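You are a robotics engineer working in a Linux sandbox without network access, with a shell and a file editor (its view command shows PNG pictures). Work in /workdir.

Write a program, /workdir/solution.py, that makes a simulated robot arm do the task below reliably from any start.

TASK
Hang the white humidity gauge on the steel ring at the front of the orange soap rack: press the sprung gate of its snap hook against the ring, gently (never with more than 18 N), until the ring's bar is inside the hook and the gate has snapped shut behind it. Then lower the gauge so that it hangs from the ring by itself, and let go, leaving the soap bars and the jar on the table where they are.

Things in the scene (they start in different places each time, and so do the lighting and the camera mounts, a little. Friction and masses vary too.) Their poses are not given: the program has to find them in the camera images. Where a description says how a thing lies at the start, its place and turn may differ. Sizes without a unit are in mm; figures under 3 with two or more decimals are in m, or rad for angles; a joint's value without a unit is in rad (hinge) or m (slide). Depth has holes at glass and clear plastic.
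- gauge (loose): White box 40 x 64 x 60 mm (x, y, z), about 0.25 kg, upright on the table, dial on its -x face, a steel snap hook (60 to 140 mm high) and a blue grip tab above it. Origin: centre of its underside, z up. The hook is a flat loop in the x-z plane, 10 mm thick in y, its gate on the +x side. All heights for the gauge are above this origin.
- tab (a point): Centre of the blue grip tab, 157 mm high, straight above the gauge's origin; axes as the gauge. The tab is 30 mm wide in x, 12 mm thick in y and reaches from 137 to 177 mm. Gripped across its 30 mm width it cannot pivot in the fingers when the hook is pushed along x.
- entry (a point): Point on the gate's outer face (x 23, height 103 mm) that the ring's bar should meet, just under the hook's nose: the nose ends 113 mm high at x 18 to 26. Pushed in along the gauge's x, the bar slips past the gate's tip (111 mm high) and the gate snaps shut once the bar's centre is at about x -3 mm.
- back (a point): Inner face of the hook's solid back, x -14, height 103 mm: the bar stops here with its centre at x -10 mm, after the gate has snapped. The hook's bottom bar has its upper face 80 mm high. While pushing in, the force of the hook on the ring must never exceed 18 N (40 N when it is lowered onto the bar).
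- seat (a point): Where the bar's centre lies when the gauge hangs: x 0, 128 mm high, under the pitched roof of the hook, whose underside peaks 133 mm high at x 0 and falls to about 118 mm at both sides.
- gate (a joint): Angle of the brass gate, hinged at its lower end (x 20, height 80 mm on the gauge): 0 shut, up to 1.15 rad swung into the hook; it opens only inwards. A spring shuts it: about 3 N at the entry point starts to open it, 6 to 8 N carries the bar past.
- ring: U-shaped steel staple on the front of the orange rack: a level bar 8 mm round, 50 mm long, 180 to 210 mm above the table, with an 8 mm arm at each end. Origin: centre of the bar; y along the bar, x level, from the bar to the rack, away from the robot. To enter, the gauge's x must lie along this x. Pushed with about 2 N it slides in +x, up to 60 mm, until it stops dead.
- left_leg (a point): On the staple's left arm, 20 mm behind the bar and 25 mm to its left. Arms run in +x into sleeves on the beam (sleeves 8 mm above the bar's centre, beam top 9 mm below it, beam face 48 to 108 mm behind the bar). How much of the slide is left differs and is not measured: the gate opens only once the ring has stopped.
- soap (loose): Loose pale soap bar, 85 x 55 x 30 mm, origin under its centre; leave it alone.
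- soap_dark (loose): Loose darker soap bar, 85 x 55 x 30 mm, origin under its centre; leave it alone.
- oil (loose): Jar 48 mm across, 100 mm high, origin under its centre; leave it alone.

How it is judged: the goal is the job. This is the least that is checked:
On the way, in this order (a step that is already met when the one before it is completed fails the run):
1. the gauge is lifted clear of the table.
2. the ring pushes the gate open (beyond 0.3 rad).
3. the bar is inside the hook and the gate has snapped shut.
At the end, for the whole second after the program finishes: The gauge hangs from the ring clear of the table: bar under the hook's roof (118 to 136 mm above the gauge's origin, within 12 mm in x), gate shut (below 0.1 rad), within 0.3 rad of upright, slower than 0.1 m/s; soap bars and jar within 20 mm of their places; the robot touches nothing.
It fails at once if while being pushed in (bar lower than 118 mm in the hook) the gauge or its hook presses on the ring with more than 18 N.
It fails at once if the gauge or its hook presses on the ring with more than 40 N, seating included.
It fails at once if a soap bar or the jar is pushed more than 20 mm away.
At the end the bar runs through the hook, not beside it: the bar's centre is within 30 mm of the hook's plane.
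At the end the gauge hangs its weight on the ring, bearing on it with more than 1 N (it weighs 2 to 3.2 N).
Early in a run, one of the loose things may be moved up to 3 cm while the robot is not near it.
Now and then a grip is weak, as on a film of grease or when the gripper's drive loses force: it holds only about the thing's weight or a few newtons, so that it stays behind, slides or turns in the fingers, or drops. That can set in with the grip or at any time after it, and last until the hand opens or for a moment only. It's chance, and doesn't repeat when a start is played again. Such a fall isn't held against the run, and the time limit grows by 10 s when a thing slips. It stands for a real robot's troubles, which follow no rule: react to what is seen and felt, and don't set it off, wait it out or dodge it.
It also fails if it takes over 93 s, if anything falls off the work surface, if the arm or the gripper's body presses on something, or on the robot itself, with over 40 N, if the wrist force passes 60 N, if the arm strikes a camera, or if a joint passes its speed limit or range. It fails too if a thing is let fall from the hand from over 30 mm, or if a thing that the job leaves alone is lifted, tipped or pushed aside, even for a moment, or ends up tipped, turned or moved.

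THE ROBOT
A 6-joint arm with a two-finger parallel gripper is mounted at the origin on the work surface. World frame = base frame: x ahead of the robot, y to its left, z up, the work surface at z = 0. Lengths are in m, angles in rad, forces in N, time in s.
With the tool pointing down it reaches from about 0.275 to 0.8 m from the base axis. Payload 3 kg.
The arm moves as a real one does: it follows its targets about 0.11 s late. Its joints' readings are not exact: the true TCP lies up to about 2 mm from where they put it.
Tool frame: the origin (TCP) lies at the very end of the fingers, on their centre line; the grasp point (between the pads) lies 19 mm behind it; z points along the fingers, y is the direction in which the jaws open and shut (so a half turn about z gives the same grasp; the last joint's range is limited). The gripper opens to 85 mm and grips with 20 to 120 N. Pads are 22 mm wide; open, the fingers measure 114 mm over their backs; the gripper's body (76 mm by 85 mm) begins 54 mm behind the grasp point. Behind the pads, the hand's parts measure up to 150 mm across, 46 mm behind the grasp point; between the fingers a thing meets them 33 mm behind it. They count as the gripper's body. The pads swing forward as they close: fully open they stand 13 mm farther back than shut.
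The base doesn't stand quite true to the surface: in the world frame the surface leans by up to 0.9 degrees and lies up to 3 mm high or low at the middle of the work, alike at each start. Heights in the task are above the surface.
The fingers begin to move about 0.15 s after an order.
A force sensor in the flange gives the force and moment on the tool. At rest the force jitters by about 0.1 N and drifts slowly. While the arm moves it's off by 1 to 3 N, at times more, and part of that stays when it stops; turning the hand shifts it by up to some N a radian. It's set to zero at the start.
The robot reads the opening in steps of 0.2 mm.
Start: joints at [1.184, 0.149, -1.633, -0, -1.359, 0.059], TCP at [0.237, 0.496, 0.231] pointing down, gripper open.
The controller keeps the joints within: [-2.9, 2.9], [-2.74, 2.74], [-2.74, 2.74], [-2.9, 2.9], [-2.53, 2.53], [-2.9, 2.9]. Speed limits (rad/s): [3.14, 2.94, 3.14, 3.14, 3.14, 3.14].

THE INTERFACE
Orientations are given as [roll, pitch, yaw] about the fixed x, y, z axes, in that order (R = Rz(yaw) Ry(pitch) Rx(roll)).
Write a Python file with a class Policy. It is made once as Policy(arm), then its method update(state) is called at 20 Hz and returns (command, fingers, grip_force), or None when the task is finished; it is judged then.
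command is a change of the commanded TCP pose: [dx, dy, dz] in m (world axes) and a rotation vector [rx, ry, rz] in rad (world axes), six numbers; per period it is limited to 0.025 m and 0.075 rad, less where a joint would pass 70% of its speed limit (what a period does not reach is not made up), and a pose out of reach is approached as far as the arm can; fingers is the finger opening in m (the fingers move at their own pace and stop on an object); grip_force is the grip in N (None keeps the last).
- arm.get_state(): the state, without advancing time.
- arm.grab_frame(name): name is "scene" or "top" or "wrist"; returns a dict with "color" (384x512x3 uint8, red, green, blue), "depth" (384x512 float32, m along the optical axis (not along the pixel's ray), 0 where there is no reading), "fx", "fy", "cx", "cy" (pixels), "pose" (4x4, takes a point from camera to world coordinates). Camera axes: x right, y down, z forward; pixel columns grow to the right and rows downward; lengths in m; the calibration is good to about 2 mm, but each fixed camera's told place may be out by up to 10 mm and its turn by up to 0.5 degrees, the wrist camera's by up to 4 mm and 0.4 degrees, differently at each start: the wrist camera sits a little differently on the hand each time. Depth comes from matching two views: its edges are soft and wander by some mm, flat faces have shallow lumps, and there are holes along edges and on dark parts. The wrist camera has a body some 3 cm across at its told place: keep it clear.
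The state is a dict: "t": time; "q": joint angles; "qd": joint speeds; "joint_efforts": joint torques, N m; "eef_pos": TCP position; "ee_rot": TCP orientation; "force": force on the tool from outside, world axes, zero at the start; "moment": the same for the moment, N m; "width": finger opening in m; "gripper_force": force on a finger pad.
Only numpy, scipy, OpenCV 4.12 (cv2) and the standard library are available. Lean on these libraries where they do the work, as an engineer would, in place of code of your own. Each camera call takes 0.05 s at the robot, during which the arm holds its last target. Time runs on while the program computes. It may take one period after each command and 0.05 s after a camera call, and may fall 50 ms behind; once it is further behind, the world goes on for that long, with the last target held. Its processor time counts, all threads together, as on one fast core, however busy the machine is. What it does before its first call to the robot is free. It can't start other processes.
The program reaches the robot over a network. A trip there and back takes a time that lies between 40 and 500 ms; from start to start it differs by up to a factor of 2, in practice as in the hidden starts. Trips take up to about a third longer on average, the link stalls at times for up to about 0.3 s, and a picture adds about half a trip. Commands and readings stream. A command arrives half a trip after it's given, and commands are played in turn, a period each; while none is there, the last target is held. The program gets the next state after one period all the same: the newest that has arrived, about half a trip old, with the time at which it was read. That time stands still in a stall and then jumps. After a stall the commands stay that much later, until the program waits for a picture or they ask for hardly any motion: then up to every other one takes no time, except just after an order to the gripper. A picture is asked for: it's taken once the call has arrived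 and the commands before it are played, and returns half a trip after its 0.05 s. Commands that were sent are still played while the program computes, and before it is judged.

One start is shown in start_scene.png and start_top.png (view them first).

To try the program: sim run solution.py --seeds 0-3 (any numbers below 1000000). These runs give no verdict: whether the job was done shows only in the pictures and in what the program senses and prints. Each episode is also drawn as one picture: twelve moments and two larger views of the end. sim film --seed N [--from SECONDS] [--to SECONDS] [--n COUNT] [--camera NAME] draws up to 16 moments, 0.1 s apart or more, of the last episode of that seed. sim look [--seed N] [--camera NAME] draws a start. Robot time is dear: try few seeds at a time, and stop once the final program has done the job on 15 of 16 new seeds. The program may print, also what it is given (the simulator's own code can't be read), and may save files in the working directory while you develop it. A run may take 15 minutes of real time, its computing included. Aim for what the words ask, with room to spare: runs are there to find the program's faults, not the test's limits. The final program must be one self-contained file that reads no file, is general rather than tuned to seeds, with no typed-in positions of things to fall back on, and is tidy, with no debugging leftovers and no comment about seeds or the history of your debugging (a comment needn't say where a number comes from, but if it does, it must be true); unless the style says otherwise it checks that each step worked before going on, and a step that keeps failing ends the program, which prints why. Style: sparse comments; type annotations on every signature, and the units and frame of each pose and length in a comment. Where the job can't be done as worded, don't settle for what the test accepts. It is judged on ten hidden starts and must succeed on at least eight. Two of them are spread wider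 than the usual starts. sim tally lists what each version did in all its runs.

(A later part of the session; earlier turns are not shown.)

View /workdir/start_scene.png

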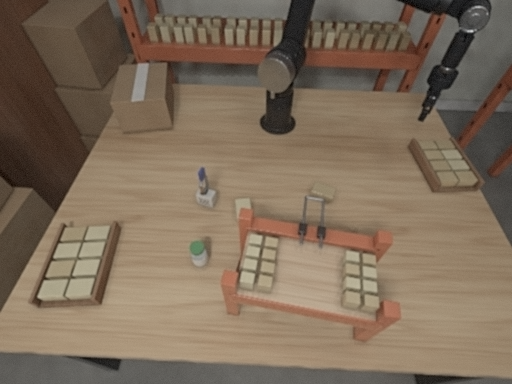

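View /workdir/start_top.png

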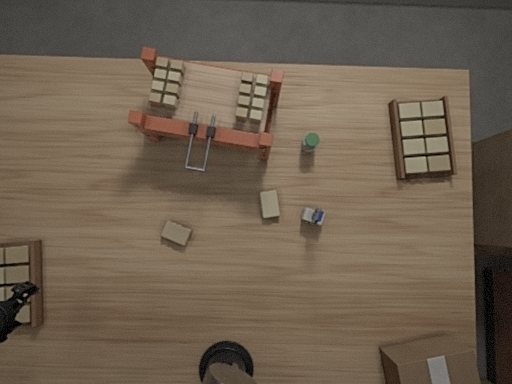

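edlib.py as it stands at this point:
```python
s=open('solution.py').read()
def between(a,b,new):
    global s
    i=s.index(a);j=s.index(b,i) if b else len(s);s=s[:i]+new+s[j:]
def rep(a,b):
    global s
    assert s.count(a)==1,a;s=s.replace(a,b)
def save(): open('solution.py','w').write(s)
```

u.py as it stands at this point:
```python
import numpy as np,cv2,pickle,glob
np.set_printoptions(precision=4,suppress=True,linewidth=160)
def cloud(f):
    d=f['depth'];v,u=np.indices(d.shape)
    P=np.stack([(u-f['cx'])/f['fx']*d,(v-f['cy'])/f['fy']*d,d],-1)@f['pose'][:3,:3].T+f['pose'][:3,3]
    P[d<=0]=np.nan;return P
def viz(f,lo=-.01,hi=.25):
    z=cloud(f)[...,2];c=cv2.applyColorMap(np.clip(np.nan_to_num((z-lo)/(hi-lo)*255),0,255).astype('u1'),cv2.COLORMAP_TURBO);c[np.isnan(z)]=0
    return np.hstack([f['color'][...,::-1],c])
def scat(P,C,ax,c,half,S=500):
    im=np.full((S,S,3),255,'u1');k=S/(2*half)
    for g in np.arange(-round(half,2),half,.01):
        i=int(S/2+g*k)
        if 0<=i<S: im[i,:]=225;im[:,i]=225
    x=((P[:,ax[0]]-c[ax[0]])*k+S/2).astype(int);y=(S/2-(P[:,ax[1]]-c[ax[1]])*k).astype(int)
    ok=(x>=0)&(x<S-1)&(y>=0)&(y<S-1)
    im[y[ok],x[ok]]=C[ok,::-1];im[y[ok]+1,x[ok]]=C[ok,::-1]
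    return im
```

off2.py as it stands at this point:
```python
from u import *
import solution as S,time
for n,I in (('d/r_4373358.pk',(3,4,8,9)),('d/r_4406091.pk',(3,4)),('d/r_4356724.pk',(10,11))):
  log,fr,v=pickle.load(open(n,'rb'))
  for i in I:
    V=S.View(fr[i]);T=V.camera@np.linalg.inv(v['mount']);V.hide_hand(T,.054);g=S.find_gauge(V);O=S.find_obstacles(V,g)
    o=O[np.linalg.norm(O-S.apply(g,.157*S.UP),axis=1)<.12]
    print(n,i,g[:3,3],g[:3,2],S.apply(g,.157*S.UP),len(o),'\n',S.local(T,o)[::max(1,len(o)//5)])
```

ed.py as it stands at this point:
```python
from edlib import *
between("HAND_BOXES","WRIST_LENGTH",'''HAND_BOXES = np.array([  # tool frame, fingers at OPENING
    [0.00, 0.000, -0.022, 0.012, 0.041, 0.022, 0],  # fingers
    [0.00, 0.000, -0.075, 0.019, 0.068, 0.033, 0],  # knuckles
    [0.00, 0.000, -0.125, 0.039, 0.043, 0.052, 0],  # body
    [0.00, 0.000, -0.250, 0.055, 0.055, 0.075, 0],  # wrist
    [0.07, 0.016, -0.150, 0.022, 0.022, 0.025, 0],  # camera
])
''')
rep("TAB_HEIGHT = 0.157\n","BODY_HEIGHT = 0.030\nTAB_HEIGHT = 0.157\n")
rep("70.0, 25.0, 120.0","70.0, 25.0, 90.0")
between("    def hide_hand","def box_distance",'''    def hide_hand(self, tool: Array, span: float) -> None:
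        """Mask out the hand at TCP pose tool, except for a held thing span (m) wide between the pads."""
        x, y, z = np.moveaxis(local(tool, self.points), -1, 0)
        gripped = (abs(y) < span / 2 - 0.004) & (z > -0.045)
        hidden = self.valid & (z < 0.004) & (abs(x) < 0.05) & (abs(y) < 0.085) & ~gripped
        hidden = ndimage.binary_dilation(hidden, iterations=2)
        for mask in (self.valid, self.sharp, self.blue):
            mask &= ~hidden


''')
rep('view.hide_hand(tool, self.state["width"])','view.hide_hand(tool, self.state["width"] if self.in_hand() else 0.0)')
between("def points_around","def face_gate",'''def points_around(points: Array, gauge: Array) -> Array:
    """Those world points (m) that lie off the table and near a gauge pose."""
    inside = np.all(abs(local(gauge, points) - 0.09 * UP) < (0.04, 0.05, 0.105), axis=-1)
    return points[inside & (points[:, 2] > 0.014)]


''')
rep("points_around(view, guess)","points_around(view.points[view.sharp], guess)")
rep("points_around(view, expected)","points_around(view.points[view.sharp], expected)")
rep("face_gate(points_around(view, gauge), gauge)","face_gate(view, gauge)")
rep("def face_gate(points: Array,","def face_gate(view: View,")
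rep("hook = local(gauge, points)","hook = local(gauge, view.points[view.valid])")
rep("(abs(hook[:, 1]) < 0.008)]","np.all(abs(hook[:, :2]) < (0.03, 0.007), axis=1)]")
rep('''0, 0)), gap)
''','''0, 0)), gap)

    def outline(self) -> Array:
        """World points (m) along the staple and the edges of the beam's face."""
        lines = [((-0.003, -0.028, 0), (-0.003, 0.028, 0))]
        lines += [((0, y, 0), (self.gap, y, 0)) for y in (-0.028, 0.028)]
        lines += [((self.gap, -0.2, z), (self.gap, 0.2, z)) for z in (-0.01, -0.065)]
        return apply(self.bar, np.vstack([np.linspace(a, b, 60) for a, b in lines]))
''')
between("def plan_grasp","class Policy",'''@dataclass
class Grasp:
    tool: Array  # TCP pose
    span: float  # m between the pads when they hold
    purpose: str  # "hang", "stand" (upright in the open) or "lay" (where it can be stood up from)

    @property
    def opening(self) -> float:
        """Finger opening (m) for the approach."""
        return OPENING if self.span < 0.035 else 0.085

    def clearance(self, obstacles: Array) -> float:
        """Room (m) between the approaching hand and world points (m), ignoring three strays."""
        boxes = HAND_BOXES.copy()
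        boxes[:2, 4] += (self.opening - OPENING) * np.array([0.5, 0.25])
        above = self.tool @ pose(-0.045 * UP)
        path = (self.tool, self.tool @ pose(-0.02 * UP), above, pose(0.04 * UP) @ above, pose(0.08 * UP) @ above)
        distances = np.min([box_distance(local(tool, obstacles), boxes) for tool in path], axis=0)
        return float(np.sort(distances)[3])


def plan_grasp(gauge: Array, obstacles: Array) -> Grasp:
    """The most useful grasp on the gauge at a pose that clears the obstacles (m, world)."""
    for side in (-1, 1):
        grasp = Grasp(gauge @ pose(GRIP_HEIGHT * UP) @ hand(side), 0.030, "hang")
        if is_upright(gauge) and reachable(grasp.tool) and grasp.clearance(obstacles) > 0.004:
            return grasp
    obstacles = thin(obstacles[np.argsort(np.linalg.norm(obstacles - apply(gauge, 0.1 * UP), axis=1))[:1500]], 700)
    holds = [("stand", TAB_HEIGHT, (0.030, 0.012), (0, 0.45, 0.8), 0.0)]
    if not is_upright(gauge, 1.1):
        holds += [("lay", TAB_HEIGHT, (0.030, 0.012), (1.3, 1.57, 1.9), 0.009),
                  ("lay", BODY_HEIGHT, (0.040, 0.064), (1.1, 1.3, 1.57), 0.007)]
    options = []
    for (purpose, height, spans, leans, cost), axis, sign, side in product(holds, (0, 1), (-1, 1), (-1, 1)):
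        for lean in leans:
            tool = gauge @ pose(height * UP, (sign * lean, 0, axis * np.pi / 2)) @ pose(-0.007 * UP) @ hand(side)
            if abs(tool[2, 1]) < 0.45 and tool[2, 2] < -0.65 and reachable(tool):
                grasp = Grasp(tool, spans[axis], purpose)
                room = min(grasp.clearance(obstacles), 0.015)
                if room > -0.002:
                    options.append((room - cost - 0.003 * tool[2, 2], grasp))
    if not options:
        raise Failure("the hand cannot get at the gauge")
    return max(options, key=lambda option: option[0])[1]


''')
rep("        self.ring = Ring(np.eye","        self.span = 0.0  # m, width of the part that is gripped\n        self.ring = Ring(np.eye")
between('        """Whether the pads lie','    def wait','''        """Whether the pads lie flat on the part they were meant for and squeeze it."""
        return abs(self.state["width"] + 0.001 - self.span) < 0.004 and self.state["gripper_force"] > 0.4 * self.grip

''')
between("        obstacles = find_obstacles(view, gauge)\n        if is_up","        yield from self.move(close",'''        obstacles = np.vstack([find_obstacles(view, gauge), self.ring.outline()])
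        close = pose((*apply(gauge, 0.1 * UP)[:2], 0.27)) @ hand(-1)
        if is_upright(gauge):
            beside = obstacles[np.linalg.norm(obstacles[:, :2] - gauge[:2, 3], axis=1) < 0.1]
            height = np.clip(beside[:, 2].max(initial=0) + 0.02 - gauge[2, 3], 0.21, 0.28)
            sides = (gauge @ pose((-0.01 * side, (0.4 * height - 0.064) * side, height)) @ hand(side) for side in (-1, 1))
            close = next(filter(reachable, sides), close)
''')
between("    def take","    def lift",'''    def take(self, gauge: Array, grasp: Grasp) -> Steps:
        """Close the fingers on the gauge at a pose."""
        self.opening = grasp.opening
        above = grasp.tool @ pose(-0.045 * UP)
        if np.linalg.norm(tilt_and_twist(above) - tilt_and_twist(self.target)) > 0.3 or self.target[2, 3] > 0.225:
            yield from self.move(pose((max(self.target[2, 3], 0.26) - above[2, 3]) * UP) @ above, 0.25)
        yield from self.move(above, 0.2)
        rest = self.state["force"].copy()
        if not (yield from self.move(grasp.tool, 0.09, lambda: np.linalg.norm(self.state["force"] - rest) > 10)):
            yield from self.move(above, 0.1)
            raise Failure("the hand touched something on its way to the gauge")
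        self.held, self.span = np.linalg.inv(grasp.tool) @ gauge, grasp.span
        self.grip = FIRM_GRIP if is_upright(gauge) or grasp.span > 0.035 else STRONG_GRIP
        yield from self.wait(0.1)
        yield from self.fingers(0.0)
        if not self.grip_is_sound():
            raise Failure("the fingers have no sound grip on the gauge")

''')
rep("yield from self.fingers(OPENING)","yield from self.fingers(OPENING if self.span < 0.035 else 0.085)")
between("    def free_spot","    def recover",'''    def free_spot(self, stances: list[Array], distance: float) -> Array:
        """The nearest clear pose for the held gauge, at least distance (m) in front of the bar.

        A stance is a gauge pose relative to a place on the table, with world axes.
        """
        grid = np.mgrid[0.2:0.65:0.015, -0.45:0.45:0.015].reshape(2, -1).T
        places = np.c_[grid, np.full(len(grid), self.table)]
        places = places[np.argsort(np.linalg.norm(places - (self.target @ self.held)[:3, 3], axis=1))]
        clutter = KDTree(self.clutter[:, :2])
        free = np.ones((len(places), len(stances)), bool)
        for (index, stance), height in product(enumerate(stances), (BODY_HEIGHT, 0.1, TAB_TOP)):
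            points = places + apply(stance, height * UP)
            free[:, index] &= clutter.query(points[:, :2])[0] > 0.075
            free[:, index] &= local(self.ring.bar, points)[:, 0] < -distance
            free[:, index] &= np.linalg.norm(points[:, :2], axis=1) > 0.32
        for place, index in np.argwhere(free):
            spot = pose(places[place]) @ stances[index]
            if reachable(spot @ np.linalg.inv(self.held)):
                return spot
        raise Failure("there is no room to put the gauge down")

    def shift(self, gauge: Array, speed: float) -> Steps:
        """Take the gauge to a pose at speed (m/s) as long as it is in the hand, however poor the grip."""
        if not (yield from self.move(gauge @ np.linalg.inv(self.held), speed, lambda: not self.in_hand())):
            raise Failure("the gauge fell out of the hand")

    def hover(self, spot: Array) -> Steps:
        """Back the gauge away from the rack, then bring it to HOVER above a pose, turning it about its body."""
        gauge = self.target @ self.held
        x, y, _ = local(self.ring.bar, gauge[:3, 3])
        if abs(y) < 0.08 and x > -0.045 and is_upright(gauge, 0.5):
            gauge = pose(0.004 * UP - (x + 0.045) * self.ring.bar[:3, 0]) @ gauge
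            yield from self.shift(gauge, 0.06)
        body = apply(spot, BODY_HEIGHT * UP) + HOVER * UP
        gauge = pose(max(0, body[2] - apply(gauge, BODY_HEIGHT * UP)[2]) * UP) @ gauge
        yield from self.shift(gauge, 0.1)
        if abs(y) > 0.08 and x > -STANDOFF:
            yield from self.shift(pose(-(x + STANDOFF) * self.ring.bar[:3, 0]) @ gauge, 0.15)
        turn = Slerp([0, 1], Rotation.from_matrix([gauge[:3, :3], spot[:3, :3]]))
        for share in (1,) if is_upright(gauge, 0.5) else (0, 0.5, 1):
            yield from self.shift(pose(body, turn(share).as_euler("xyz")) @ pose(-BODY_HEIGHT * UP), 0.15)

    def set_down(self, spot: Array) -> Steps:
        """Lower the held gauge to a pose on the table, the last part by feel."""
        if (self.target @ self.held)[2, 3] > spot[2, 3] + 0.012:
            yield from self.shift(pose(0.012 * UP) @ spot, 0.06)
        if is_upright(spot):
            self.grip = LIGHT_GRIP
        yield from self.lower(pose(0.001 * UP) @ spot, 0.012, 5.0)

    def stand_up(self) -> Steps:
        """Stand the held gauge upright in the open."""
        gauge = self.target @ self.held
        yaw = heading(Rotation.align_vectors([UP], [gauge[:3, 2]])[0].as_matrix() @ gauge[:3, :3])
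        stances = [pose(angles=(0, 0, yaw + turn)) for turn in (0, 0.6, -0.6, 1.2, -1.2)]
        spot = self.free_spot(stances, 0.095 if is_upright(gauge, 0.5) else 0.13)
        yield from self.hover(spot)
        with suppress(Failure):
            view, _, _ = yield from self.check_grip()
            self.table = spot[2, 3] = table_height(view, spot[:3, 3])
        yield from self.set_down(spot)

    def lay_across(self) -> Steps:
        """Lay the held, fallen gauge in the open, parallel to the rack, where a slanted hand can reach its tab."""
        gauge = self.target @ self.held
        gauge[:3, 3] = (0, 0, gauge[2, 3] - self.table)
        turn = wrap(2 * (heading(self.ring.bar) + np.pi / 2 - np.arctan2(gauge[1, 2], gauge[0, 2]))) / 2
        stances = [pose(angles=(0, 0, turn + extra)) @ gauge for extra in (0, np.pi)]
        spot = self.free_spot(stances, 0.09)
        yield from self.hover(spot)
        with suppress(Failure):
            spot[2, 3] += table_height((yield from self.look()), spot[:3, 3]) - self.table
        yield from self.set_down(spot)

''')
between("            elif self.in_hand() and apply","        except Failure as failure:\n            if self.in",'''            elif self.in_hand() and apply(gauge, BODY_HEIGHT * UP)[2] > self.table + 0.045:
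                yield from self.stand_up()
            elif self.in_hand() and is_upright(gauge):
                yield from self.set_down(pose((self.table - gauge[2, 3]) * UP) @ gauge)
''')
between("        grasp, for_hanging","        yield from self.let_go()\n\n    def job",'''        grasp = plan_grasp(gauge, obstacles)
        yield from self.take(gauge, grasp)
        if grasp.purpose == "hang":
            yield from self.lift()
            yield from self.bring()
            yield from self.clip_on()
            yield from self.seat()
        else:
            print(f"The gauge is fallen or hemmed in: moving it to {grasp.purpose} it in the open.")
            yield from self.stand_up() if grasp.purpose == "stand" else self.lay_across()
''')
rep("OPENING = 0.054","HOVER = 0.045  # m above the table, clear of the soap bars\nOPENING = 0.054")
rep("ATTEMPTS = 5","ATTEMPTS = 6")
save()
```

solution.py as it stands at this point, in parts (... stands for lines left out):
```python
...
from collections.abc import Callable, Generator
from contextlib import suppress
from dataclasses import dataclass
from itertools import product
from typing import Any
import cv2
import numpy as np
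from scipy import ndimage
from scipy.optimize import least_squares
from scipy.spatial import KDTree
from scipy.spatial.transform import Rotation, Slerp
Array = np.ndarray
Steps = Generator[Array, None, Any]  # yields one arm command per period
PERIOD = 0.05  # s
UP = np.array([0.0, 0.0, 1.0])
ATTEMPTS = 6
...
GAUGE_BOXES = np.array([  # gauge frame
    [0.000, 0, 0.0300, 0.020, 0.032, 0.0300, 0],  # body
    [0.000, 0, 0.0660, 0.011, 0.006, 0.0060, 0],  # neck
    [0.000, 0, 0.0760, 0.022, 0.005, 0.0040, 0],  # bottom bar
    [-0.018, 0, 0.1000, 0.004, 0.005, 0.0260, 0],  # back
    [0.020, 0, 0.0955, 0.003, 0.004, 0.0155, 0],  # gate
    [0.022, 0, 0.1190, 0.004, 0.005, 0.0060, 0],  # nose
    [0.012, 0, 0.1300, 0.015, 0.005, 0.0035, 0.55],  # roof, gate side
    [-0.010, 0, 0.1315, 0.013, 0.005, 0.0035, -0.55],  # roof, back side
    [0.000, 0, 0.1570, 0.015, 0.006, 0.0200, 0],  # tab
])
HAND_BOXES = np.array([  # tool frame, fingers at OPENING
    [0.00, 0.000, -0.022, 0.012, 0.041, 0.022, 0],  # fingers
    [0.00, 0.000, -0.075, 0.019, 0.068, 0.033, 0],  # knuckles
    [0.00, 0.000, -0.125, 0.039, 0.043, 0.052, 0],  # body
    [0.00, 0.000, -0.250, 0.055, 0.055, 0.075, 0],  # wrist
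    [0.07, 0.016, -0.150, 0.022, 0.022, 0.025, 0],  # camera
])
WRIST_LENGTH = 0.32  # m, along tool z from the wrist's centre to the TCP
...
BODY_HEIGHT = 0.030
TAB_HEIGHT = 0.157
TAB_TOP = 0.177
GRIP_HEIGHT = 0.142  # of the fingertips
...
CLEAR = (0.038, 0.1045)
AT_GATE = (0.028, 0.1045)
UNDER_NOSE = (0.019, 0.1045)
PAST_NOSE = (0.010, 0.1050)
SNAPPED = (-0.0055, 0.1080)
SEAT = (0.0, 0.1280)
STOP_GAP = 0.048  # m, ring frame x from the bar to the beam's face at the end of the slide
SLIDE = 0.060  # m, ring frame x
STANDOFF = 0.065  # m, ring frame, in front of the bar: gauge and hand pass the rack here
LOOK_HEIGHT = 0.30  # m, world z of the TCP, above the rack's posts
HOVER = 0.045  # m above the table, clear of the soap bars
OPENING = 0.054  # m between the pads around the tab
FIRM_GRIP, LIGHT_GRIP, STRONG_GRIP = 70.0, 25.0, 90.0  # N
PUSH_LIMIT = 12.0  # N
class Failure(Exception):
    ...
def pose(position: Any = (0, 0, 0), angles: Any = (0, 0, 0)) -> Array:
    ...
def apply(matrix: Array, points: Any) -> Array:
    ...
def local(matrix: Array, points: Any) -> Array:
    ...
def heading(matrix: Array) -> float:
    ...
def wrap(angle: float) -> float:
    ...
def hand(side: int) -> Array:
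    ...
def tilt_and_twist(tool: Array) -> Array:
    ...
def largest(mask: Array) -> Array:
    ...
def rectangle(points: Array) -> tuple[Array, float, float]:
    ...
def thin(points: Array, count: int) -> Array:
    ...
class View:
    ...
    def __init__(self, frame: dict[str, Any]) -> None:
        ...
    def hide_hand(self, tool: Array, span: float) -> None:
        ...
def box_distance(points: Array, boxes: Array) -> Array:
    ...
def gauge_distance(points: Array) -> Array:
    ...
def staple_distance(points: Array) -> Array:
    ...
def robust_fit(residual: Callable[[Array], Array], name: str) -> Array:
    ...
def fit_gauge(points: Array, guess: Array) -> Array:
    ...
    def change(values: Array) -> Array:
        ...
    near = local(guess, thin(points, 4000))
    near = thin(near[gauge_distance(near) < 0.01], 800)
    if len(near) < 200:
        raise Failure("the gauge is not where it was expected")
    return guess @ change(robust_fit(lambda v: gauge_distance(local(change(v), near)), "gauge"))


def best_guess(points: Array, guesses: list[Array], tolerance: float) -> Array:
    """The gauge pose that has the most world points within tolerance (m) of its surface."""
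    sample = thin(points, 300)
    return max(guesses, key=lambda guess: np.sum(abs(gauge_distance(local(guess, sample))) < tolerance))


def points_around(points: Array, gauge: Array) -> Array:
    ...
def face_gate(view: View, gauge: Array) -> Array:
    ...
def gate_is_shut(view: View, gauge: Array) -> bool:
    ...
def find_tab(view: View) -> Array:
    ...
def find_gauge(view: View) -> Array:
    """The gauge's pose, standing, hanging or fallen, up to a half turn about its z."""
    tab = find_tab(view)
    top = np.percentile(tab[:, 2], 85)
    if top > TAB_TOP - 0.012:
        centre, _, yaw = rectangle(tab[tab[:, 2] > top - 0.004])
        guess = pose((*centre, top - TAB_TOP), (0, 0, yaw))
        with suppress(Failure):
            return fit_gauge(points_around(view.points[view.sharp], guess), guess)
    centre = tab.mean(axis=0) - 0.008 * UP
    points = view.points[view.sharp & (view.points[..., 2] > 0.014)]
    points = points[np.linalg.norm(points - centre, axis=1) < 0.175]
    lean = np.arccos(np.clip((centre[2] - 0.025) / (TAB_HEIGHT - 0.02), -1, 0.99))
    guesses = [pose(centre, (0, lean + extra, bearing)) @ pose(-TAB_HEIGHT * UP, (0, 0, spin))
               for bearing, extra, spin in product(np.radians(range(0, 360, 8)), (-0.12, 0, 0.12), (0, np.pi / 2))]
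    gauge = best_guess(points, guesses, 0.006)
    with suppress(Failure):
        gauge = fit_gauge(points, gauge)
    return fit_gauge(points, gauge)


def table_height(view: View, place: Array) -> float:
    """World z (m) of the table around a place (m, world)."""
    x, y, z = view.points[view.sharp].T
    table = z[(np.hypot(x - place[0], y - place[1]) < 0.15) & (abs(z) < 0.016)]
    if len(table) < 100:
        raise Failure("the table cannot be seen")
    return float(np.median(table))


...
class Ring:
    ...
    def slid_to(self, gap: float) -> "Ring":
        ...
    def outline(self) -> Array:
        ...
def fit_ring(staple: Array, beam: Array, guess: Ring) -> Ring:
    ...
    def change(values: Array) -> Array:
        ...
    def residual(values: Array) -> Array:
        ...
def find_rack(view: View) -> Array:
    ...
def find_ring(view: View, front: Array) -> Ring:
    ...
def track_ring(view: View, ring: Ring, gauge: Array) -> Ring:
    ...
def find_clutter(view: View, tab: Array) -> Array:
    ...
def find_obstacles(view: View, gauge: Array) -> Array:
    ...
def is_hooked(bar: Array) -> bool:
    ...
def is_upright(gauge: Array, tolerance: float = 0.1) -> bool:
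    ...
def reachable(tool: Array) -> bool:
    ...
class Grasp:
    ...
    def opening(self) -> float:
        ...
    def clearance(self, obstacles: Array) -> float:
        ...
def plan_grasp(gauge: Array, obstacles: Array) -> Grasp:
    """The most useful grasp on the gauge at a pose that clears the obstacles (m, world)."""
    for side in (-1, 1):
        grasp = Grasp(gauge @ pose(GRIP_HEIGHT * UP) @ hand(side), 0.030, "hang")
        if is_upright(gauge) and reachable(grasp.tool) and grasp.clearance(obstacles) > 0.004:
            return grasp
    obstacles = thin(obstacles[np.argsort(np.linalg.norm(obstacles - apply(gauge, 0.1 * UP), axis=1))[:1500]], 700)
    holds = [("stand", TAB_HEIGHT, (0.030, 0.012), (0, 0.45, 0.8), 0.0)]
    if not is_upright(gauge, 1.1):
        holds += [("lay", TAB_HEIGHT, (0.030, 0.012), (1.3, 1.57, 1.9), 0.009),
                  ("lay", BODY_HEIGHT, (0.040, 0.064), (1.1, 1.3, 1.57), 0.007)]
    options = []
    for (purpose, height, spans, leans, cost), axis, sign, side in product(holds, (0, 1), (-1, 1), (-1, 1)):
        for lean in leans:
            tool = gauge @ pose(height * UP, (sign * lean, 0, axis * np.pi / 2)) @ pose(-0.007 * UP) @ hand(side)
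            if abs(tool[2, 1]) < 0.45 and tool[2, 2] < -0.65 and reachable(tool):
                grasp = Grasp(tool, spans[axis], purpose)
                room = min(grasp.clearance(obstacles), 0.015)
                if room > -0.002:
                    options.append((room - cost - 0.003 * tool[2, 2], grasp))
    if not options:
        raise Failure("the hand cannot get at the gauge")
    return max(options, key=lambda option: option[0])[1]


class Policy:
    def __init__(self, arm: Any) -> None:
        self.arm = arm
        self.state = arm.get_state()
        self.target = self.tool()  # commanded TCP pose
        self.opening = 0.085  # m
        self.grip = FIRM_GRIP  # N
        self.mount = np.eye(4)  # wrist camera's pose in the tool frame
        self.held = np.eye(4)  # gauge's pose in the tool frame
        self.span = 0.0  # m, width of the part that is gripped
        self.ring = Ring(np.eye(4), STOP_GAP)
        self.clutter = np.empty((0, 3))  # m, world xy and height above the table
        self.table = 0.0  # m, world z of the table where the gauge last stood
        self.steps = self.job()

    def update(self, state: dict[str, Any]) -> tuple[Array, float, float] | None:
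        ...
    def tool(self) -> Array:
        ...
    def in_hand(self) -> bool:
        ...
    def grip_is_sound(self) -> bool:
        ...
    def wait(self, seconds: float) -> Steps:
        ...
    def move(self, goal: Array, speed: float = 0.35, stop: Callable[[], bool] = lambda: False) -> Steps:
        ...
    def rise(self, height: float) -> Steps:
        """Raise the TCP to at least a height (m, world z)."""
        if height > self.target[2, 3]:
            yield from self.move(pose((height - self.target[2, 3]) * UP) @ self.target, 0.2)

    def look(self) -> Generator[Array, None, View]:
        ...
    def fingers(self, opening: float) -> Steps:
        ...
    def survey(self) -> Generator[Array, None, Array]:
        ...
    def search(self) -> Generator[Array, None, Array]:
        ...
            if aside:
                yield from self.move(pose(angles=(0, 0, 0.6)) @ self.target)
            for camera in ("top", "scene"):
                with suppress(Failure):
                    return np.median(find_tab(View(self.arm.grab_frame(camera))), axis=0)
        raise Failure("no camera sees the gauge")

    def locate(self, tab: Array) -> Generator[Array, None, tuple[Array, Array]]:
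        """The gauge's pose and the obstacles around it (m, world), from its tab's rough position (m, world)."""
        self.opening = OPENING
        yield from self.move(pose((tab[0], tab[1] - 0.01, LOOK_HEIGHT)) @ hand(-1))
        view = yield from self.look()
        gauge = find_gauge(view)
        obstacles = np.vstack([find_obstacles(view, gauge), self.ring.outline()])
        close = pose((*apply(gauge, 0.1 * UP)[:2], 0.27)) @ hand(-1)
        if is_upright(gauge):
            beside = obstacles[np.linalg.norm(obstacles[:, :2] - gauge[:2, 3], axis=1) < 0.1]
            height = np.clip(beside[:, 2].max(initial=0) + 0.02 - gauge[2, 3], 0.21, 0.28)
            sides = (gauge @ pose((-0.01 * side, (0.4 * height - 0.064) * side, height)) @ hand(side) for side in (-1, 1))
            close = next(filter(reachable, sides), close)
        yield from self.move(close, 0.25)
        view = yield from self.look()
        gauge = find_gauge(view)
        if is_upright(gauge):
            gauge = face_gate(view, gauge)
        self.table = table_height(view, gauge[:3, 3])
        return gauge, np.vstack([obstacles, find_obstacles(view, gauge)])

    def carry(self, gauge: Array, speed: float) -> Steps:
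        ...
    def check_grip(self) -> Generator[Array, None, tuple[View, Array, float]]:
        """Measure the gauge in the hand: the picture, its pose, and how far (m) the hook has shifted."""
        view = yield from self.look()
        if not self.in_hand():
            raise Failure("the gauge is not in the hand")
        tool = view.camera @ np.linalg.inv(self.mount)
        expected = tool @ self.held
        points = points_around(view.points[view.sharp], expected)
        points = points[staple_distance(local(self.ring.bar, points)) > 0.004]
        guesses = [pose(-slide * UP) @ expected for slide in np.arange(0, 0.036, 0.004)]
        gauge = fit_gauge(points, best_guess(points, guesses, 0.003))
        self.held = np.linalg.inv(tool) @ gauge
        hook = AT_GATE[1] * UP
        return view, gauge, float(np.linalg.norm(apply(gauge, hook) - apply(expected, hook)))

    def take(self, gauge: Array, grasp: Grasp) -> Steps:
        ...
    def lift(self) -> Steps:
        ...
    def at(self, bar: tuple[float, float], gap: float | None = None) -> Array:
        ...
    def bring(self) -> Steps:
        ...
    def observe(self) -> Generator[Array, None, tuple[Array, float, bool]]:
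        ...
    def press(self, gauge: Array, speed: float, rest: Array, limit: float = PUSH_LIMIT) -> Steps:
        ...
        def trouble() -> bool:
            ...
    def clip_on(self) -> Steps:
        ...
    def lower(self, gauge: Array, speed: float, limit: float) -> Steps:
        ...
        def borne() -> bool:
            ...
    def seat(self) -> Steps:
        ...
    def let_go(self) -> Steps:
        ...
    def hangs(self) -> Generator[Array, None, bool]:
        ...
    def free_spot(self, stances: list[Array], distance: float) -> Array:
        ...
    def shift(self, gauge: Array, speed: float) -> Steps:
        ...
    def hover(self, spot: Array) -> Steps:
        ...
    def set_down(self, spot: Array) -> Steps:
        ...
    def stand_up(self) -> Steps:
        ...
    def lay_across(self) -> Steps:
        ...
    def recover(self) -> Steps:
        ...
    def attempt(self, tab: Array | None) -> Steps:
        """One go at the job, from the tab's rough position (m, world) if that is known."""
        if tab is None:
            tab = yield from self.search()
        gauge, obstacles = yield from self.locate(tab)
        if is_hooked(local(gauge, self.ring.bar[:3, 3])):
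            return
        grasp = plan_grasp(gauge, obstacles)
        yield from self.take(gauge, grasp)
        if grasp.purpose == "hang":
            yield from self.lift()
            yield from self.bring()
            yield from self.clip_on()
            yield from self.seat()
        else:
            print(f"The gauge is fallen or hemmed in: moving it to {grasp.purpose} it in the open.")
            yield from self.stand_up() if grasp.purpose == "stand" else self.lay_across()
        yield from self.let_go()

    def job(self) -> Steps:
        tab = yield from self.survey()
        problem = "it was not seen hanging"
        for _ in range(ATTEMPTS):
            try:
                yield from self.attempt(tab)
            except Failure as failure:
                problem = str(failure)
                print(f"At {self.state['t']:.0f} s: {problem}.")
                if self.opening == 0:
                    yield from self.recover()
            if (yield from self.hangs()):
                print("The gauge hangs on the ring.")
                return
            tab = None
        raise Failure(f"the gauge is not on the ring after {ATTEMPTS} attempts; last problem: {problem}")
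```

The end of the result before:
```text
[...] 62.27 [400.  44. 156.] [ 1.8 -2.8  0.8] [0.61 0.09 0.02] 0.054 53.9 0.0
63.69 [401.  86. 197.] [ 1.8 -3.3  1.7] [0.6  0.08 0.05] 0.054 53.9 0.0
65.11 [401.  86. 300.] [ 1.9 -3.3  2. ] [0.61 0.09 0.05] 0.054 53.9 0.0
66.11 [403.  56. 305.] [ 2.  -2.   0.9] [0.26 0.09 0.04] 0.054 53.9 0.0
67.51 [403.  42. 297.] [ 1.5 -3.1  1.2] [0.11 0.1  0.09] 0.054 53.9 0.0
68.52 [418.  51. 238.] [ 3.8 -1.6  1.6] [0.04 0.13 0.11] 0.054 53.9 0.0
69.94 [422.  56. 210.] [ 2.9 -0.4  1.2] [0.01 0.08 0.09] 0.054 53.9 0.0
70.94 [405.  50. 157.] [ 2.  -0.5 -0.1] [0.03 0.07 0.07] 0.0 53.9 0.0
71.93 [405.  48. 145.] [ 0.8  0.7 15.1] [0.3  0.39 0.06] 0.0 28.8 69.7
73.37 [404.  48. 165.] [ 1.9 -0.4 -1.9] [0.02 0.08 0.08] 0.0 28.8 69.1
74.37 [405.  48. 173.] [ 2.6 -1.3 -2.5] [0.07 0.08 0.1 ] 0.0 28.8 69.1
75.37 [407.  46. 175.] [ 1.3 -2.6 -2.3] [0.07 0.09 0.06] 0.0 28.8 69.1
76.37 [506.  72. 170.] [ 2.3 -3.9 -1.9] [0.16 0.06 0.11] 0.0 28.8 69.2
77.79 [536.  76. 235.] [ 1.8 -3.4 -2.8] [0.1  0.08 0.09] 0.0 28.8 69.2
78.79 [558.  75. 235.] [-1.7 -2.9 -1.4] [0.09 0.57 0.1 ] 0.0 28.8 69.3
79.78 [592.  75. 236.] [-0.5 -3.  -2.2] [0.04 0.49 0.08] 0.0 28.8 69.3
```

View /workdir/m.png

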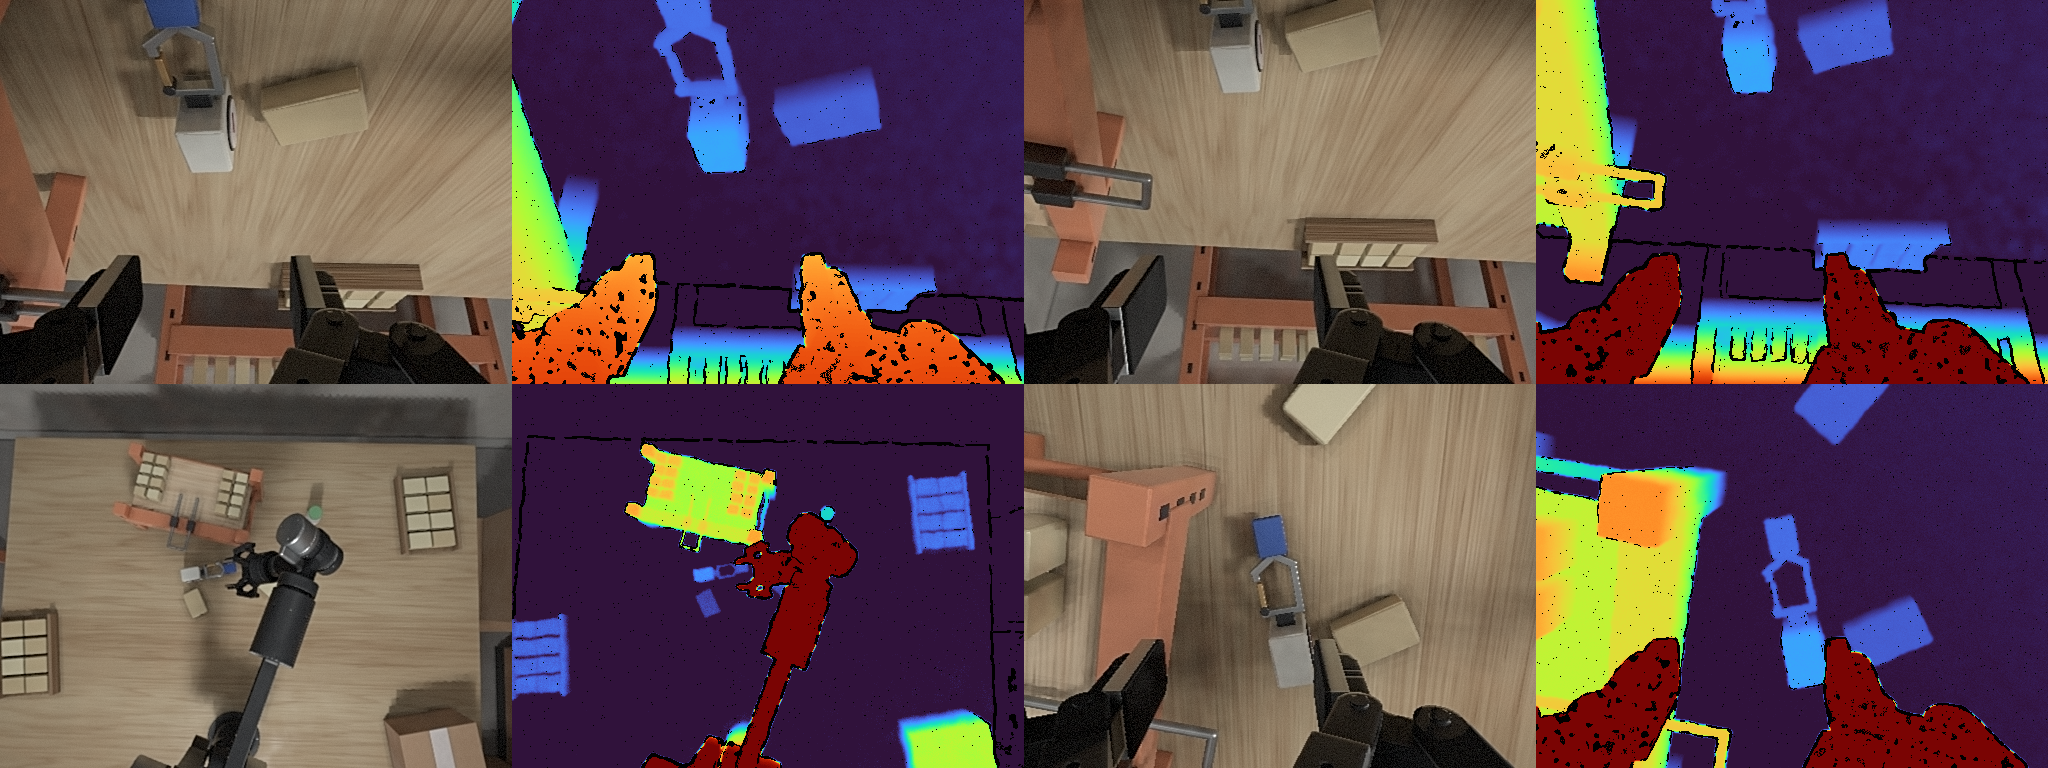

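```bash
cd /workdir; cat > ed.py <<'E'
from edlib import *
between("def best_guess","def points_around",'''def ranked(points: Array, guesses: list[Array], tolerance: float) -> list[Array]:
    """Gauge poses, first those with the most world points within tolerance (m) of the surface."""
    sample = thin(points, 300)
    return sorted(guesses, key=lambda guess: -np.sum(abs(gauge_distance(local(guess, sample))) < tolerance))


''')
rep("best_guess(points, guesses, 0.003)","ranked(points, guesses, 0.003)[0]")
between("    points = view.points[view.sharp & (view.points[..., 2] > 0.014)]","    lean = np.arccos",'''    points = view.points[view.sharp & (view.points[..., 2] > 0.014) & (view.points[..., 2] < max(0.085, top))]
    points = points[np.linalg.norm(points - centre, axis=1) < 0.175]
''')
between("    gauge = best_guess","def table_height",'''    fits = []
    for guess in ranked(points, guesses, 0.005)[:6]:
        with suppress(Failure):
            fit = fit_gauge(points, guess)
            if np.median(abs(box_distance(local(fit, tab), GAUGE_BOXES[-1:]))) < 0.002:
                fits.append(fit)
    if not fits:
        raise Failure("the gauge's pose cannot be made out")
    return ranked(points, fits, 0.0015)[0]


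''')
between("    def locate","    def carry",'''    def overview(self, tab: Array) -> Generator[Array, None, Array]:
        """The gauge's rough pose and its surroundings, seen from high above its tab (m, world)."""
        self.opening = OPENING
        yield from self.move(pose((tab[0], tab[1] - 0.01, LOOK_HEIGHT)) @ hand(-1))
        view = yield from self.look()
        gauge = find_gauge(view)
        self.obstacles = find_obstacles(view, gauge)
        if np.linalg.norm(tab[:2] - self.ring.bar[:2, 3]) < 0.05:
            with suppress(Failure):
                self.ring = track_ring(view, self.ring, gauge)
        return gauge

    def locate(self, gauge: Array) -> Generator[Array, None, tuple[Array, Array]]:
        """The gauge's exact pose and the obstacles around it (m, world), from its rough pose."""
        self.opening = OPENING
        obstacles = np.vstack([self.obstacles, self.ring.outline()])
        close = pose((*apply(gauge, 0.1 * UP)[:2], 0.27)) @ hand(-1)
        if is_upright(gauge):
            beside = obstacles[np.linalg.norm(obstacles[:, :2] - gauge[:2, 3], axis=1) < 0.1]
            height = np.clip(beside[:, 2].max(initial=0) + 0.02 - gauge[2, 3], 0.21, 0.28)
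            across = 0.4 * height - 0.064
            views = (gauge @ pose((-0.01 * side, across * side, height)) @ hand(side) for side in (-1, 1))
            close = next(filter(reachable, views), close)
        yield from self.rise(close[2, 3] - 0.005)
        yield from self.move(close, 0.25)
        view = yield from self.look()
        gauge = find_gauge(view)
        if is_upright(gauge):
            gauge = face_gate(view, gauge)
        self.table = table_height(view, gauge[:3, 3])
        return gauge, np.vstack([obstacles, find_obstacles(view, gauge)])

''')
rep("        self.table = 0.0 ","        self.obstacles = np.empty((0, 3))  # m, world, seen around the gauge\n        self.placed: Array | None = None  # gauge's pose, if the hand has just set it down\n        self.table = 0.0 ")
rep('''        yield from self.lower(pose(0.001 * UP) @ spot, 0.012, 5.0)
''','''        yield from self.lower(pose(0.001 * UP) @ spot, 0.012, 5.0)
        self.placed = spot
''')
between("        if tab is None:\n","        if is_hooked(local(gauge",'''        gauge, self.placed = self.placed, None
        if gauge is None:
            gauge = yield from self.overview((yield from self.search()) if tab is None else tab)
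        gauge, obstacles = yield from self.locate(gauge)
''')
rep("if (yield from self.hangs()):","if self.placed is None and (yield from self.hangs()):")
rep("(height - self.target[2, 3]) * UP) @ self.target, 0.2)","(height - self.target[2, 3]) * UP) @ self.target, 0.3)")
rep("        yield from self.move(above, 0.2)\n","        yield from self.move(above, 0.25)\n")
save()
E
python3 ed.py; cat > off2.py <<'E'
from u import *
import solution as S,time
for n,I in (('d/r_4494356.pk',(7,10,11,13,16)),('d/r_4633142.pk',(7,8,9,10,12,13,14,15))):
  log,fr,v=pickle.load(open(n,'rb'))
  for i in I:
    V=S.View(fr[i]);T=V.camera@np.linalg.inv(v['mount']);V.hide_hand(T,0);t=time.time()
    try:
      g=S.find_gauge(V);O=np.vstack([S.find_obstacles(V,g),S.Ring(**v['ring']).outline()]);t1=time.time()-t;r=S.plan_grasp(g,O);print(i,g[:3,3],g[:3,2],g[:3,0],r.purpose,r.span,S.tilt_and_twist(r.tool),t1,time.time()-t)
    except S.Failure as e: print(i,e)
E
python3 off2.py
```

```text
7 [0.5231 0.1805 0.0341] [ 0.1777 -0.9841  0.0047] [0.9841 0.1777 0.0005] lay 0.03 [-0.3285 -0.0598  1.7494] 0.7062134742736816 0.7771437168121338
10 [0.5222 0.1835 0.0323] [ 0.1866 -0.9824  0.0051] [ 0.9824  0.1866 -0.0041] lay 0.03 [-0.3292 -0.0585 -1.3824] 0.6308276653289795 0.7025799751281738
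11 [0.5228 0.1841 0.0322] [ 0.1704 -0.9854  0.0061] [ 0.9854  0.1703 -0.0015] lay 0.03 [-0.3307 -0.0557  1.7422] 0.5817370414733887 0.6248226165771484
13 [0.5222 0.1838 0.0325] [ 0.1885 -0.9821  0.005 ] [ 0.9821  0.1884 -0.0044] lay 0.03 [-0.329  -0.0588 -1.3805] 0.5980932712554932 0.6433308124542236
16 [0.5223 0.1834 0.0324] [ 0.1848 -0.9828  0.0053] [ 0.9828  0.1848 -0.0003] lay 0.03 [-0.3288 -0.0616 -1.3849] 0.56624436378479 0.6231889724731445
7 [0.488  0.0821 0.0202] [-0.9991  0.0128  0.0399] [-0.04   -0.0105 -0.9991] lay 0.012 [-0.0105  0.0392 -0.0126] 0.6689987182617188 0.7082128524780273
8 [0.4877 0.0822 0.0203] [-0.9992  0.0154  0.0371] [-0.0372 -0.0023 -0.9993] lay 0.012 [-0.0023  0.0364 -0.0153] 0.6148765087127686 0.6580371856689453
9 [0.4896 0.0822 0.0207] [-0.999   0.0216  0.0403] [-0.0403 -0.0021 -0.9992] lay 0.012 [-0.0021  0.0395 -0.0216] 0.8292512893676758 0.8741569519042969
10 [0.49   0.0826 0.0209] [-0.9991  0.0139  0.04  ] [-0.0401 -0.0091 -0.9992] lay 0.012 [-0.0092  0.0393 -0.0137] 0.8099615573883057 0.854262113571167
12 the gauge's pose cannot be made out
13 [0.3983 0.0802 0.022 ] [-0.0343 -0.9986  0.041 ] [-0.0143 -0.0406 -0.9991] stand 0.012 [ 0.7297 -0.0149 -1.6106] 1.004171371459961 1.0485258102416992
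14 [0.3927 0.0741 0.0227] [-0.0371 -0.9986  0.037 ] [-0.0076 -0.0367 -0.9993] stand 0.012 [ 0.7335 -0.0223 -1.6105] 0.5829610824584961 0.6317315101623535
15 [0.3971 0.0743 0.0225] [-0.0458 -0.9983  0.0355] [-0.0175 -0.0348 -0.9992] stand 0.012 [ 0.7351 -0.0213 -1.6233] 0.5665974617004395 0.6105296611785889
```

```bash
cd /workdir; cat > ed.py <<'E'
from edlib import *
between("    obstacles = thin(obstacles[np.argsort","    holds =",'''    obstacles = obstacles[np.unique(np.round(obstacles / 0.01), axis=0, return_index=True)[1]]
''')
rep('''        return gauge, np.vstack([obstacles, find_obstacles(view, gauge)])
''','''        distance = np.linalg.norm(self.clutter[:, :2] - gauge[:2, 3], axis=1)
        beyond = self.clutter[(distance > 0.14) & (distance < 0.4) & (self.clutter[:, 2] > 0.06)]
        return gauge, np.vstack([obstacles, find_obstacles(view, gauge), beyond])
''')
save()
E
python3 ed.py
(cat solution.py devtail.py fault2.py; echo "X=-.09;ANG=(0,.6,0)") > dev1.py; (cat solution.py devtail.py fault2.py; echo "X=-.1;ANG=(.8,0,.3)") > dev2.py; sim run dev1.py --seeds 19; sim run dev2.py --seeds 18
```

```text
seed 19: stopped at 19.78 s: the force at the wrist passed 60 N (19.78 s)
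  peaks (forces smoothed over 0.04 s; joint_speed as a share of its limit): {'wrist_N': 60.8, 'joint_speed': 0.29}
  printed:
     gauge [ 0.542 -0.175  0.001] z [0.01  0.009 1.   ] x [ 0.97  -0.244 -0.007] grasp [-0.009  0.01  -1.818] 0.03 hang 0.114
seed 19 drawn, picture: /workdir/pics/film_26_19.png
1 run
seed 18: stopped at 93.01 s: out of time (93.01 s, 1.22 s of it while the program computed)
  peaks (forces smoothed over 0.04 s; joint_speed as a share of its limit): {'wrist_N': 21.15, 'joint_speed': 0.35}
  printed:
     gauge [ 0.365 -0.336  0.007] z [0.014 0.007 1.   ] x [ 0.999 -0.036 -0.014] grasp [-0.007  0.014 -1.607] 0.03 hang 0.216
    At 22 s: FAULT.
    At 31 s: the gauge's pose cannot be made out.
     gauge [0.492 0.189 0.032] z [ 0.252 -0.968  0.007] x [ 0.968  0.252 -0.006] grasp [-0.007  0.004 -1.316] 0.03 lay 0.014
    The gauge is fallen or hemmed in: moving it to lay it in the open.
     gauge [0.475 0.249 0.031] z [ 0.259  0.966 -0.011] x [-0.966  0.259  0.013] grasp [-0.008  0.016  1.309] 0.04 lay 0.062
    The gauge is fallen or hemmed in: moving it to lay it in the open.
     gauge [0.466 0.256 0.031] z [ 0.225  0.974 -0.009] x [-0.974  0.225  0.003] grasp [-0.009  0.006  1.344] 0.04 lay 0.076
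    The gauge is fallen or hemmed in: moving it to lay it in the open.
     gauge [0.465 0.255 0.031] z [ 0.24   0.971 -0.011] x [-0.971  0.24   0.016] grasp [-0.007  0.018  1.328] 0.04 lay 0.075
seed 18 drawn, picture: /workdir/pics/film_27_18.png
1 run
```

```bash
cd /workdir; sim film --seed 19 --from 17 --to 19.8 --n 8 --camera scene
```

View /workdir/pics/film_26_19.png

View /workdir/pics/film_27_18.png

```text
picture: /workdir/pics/part_0_19.png
```

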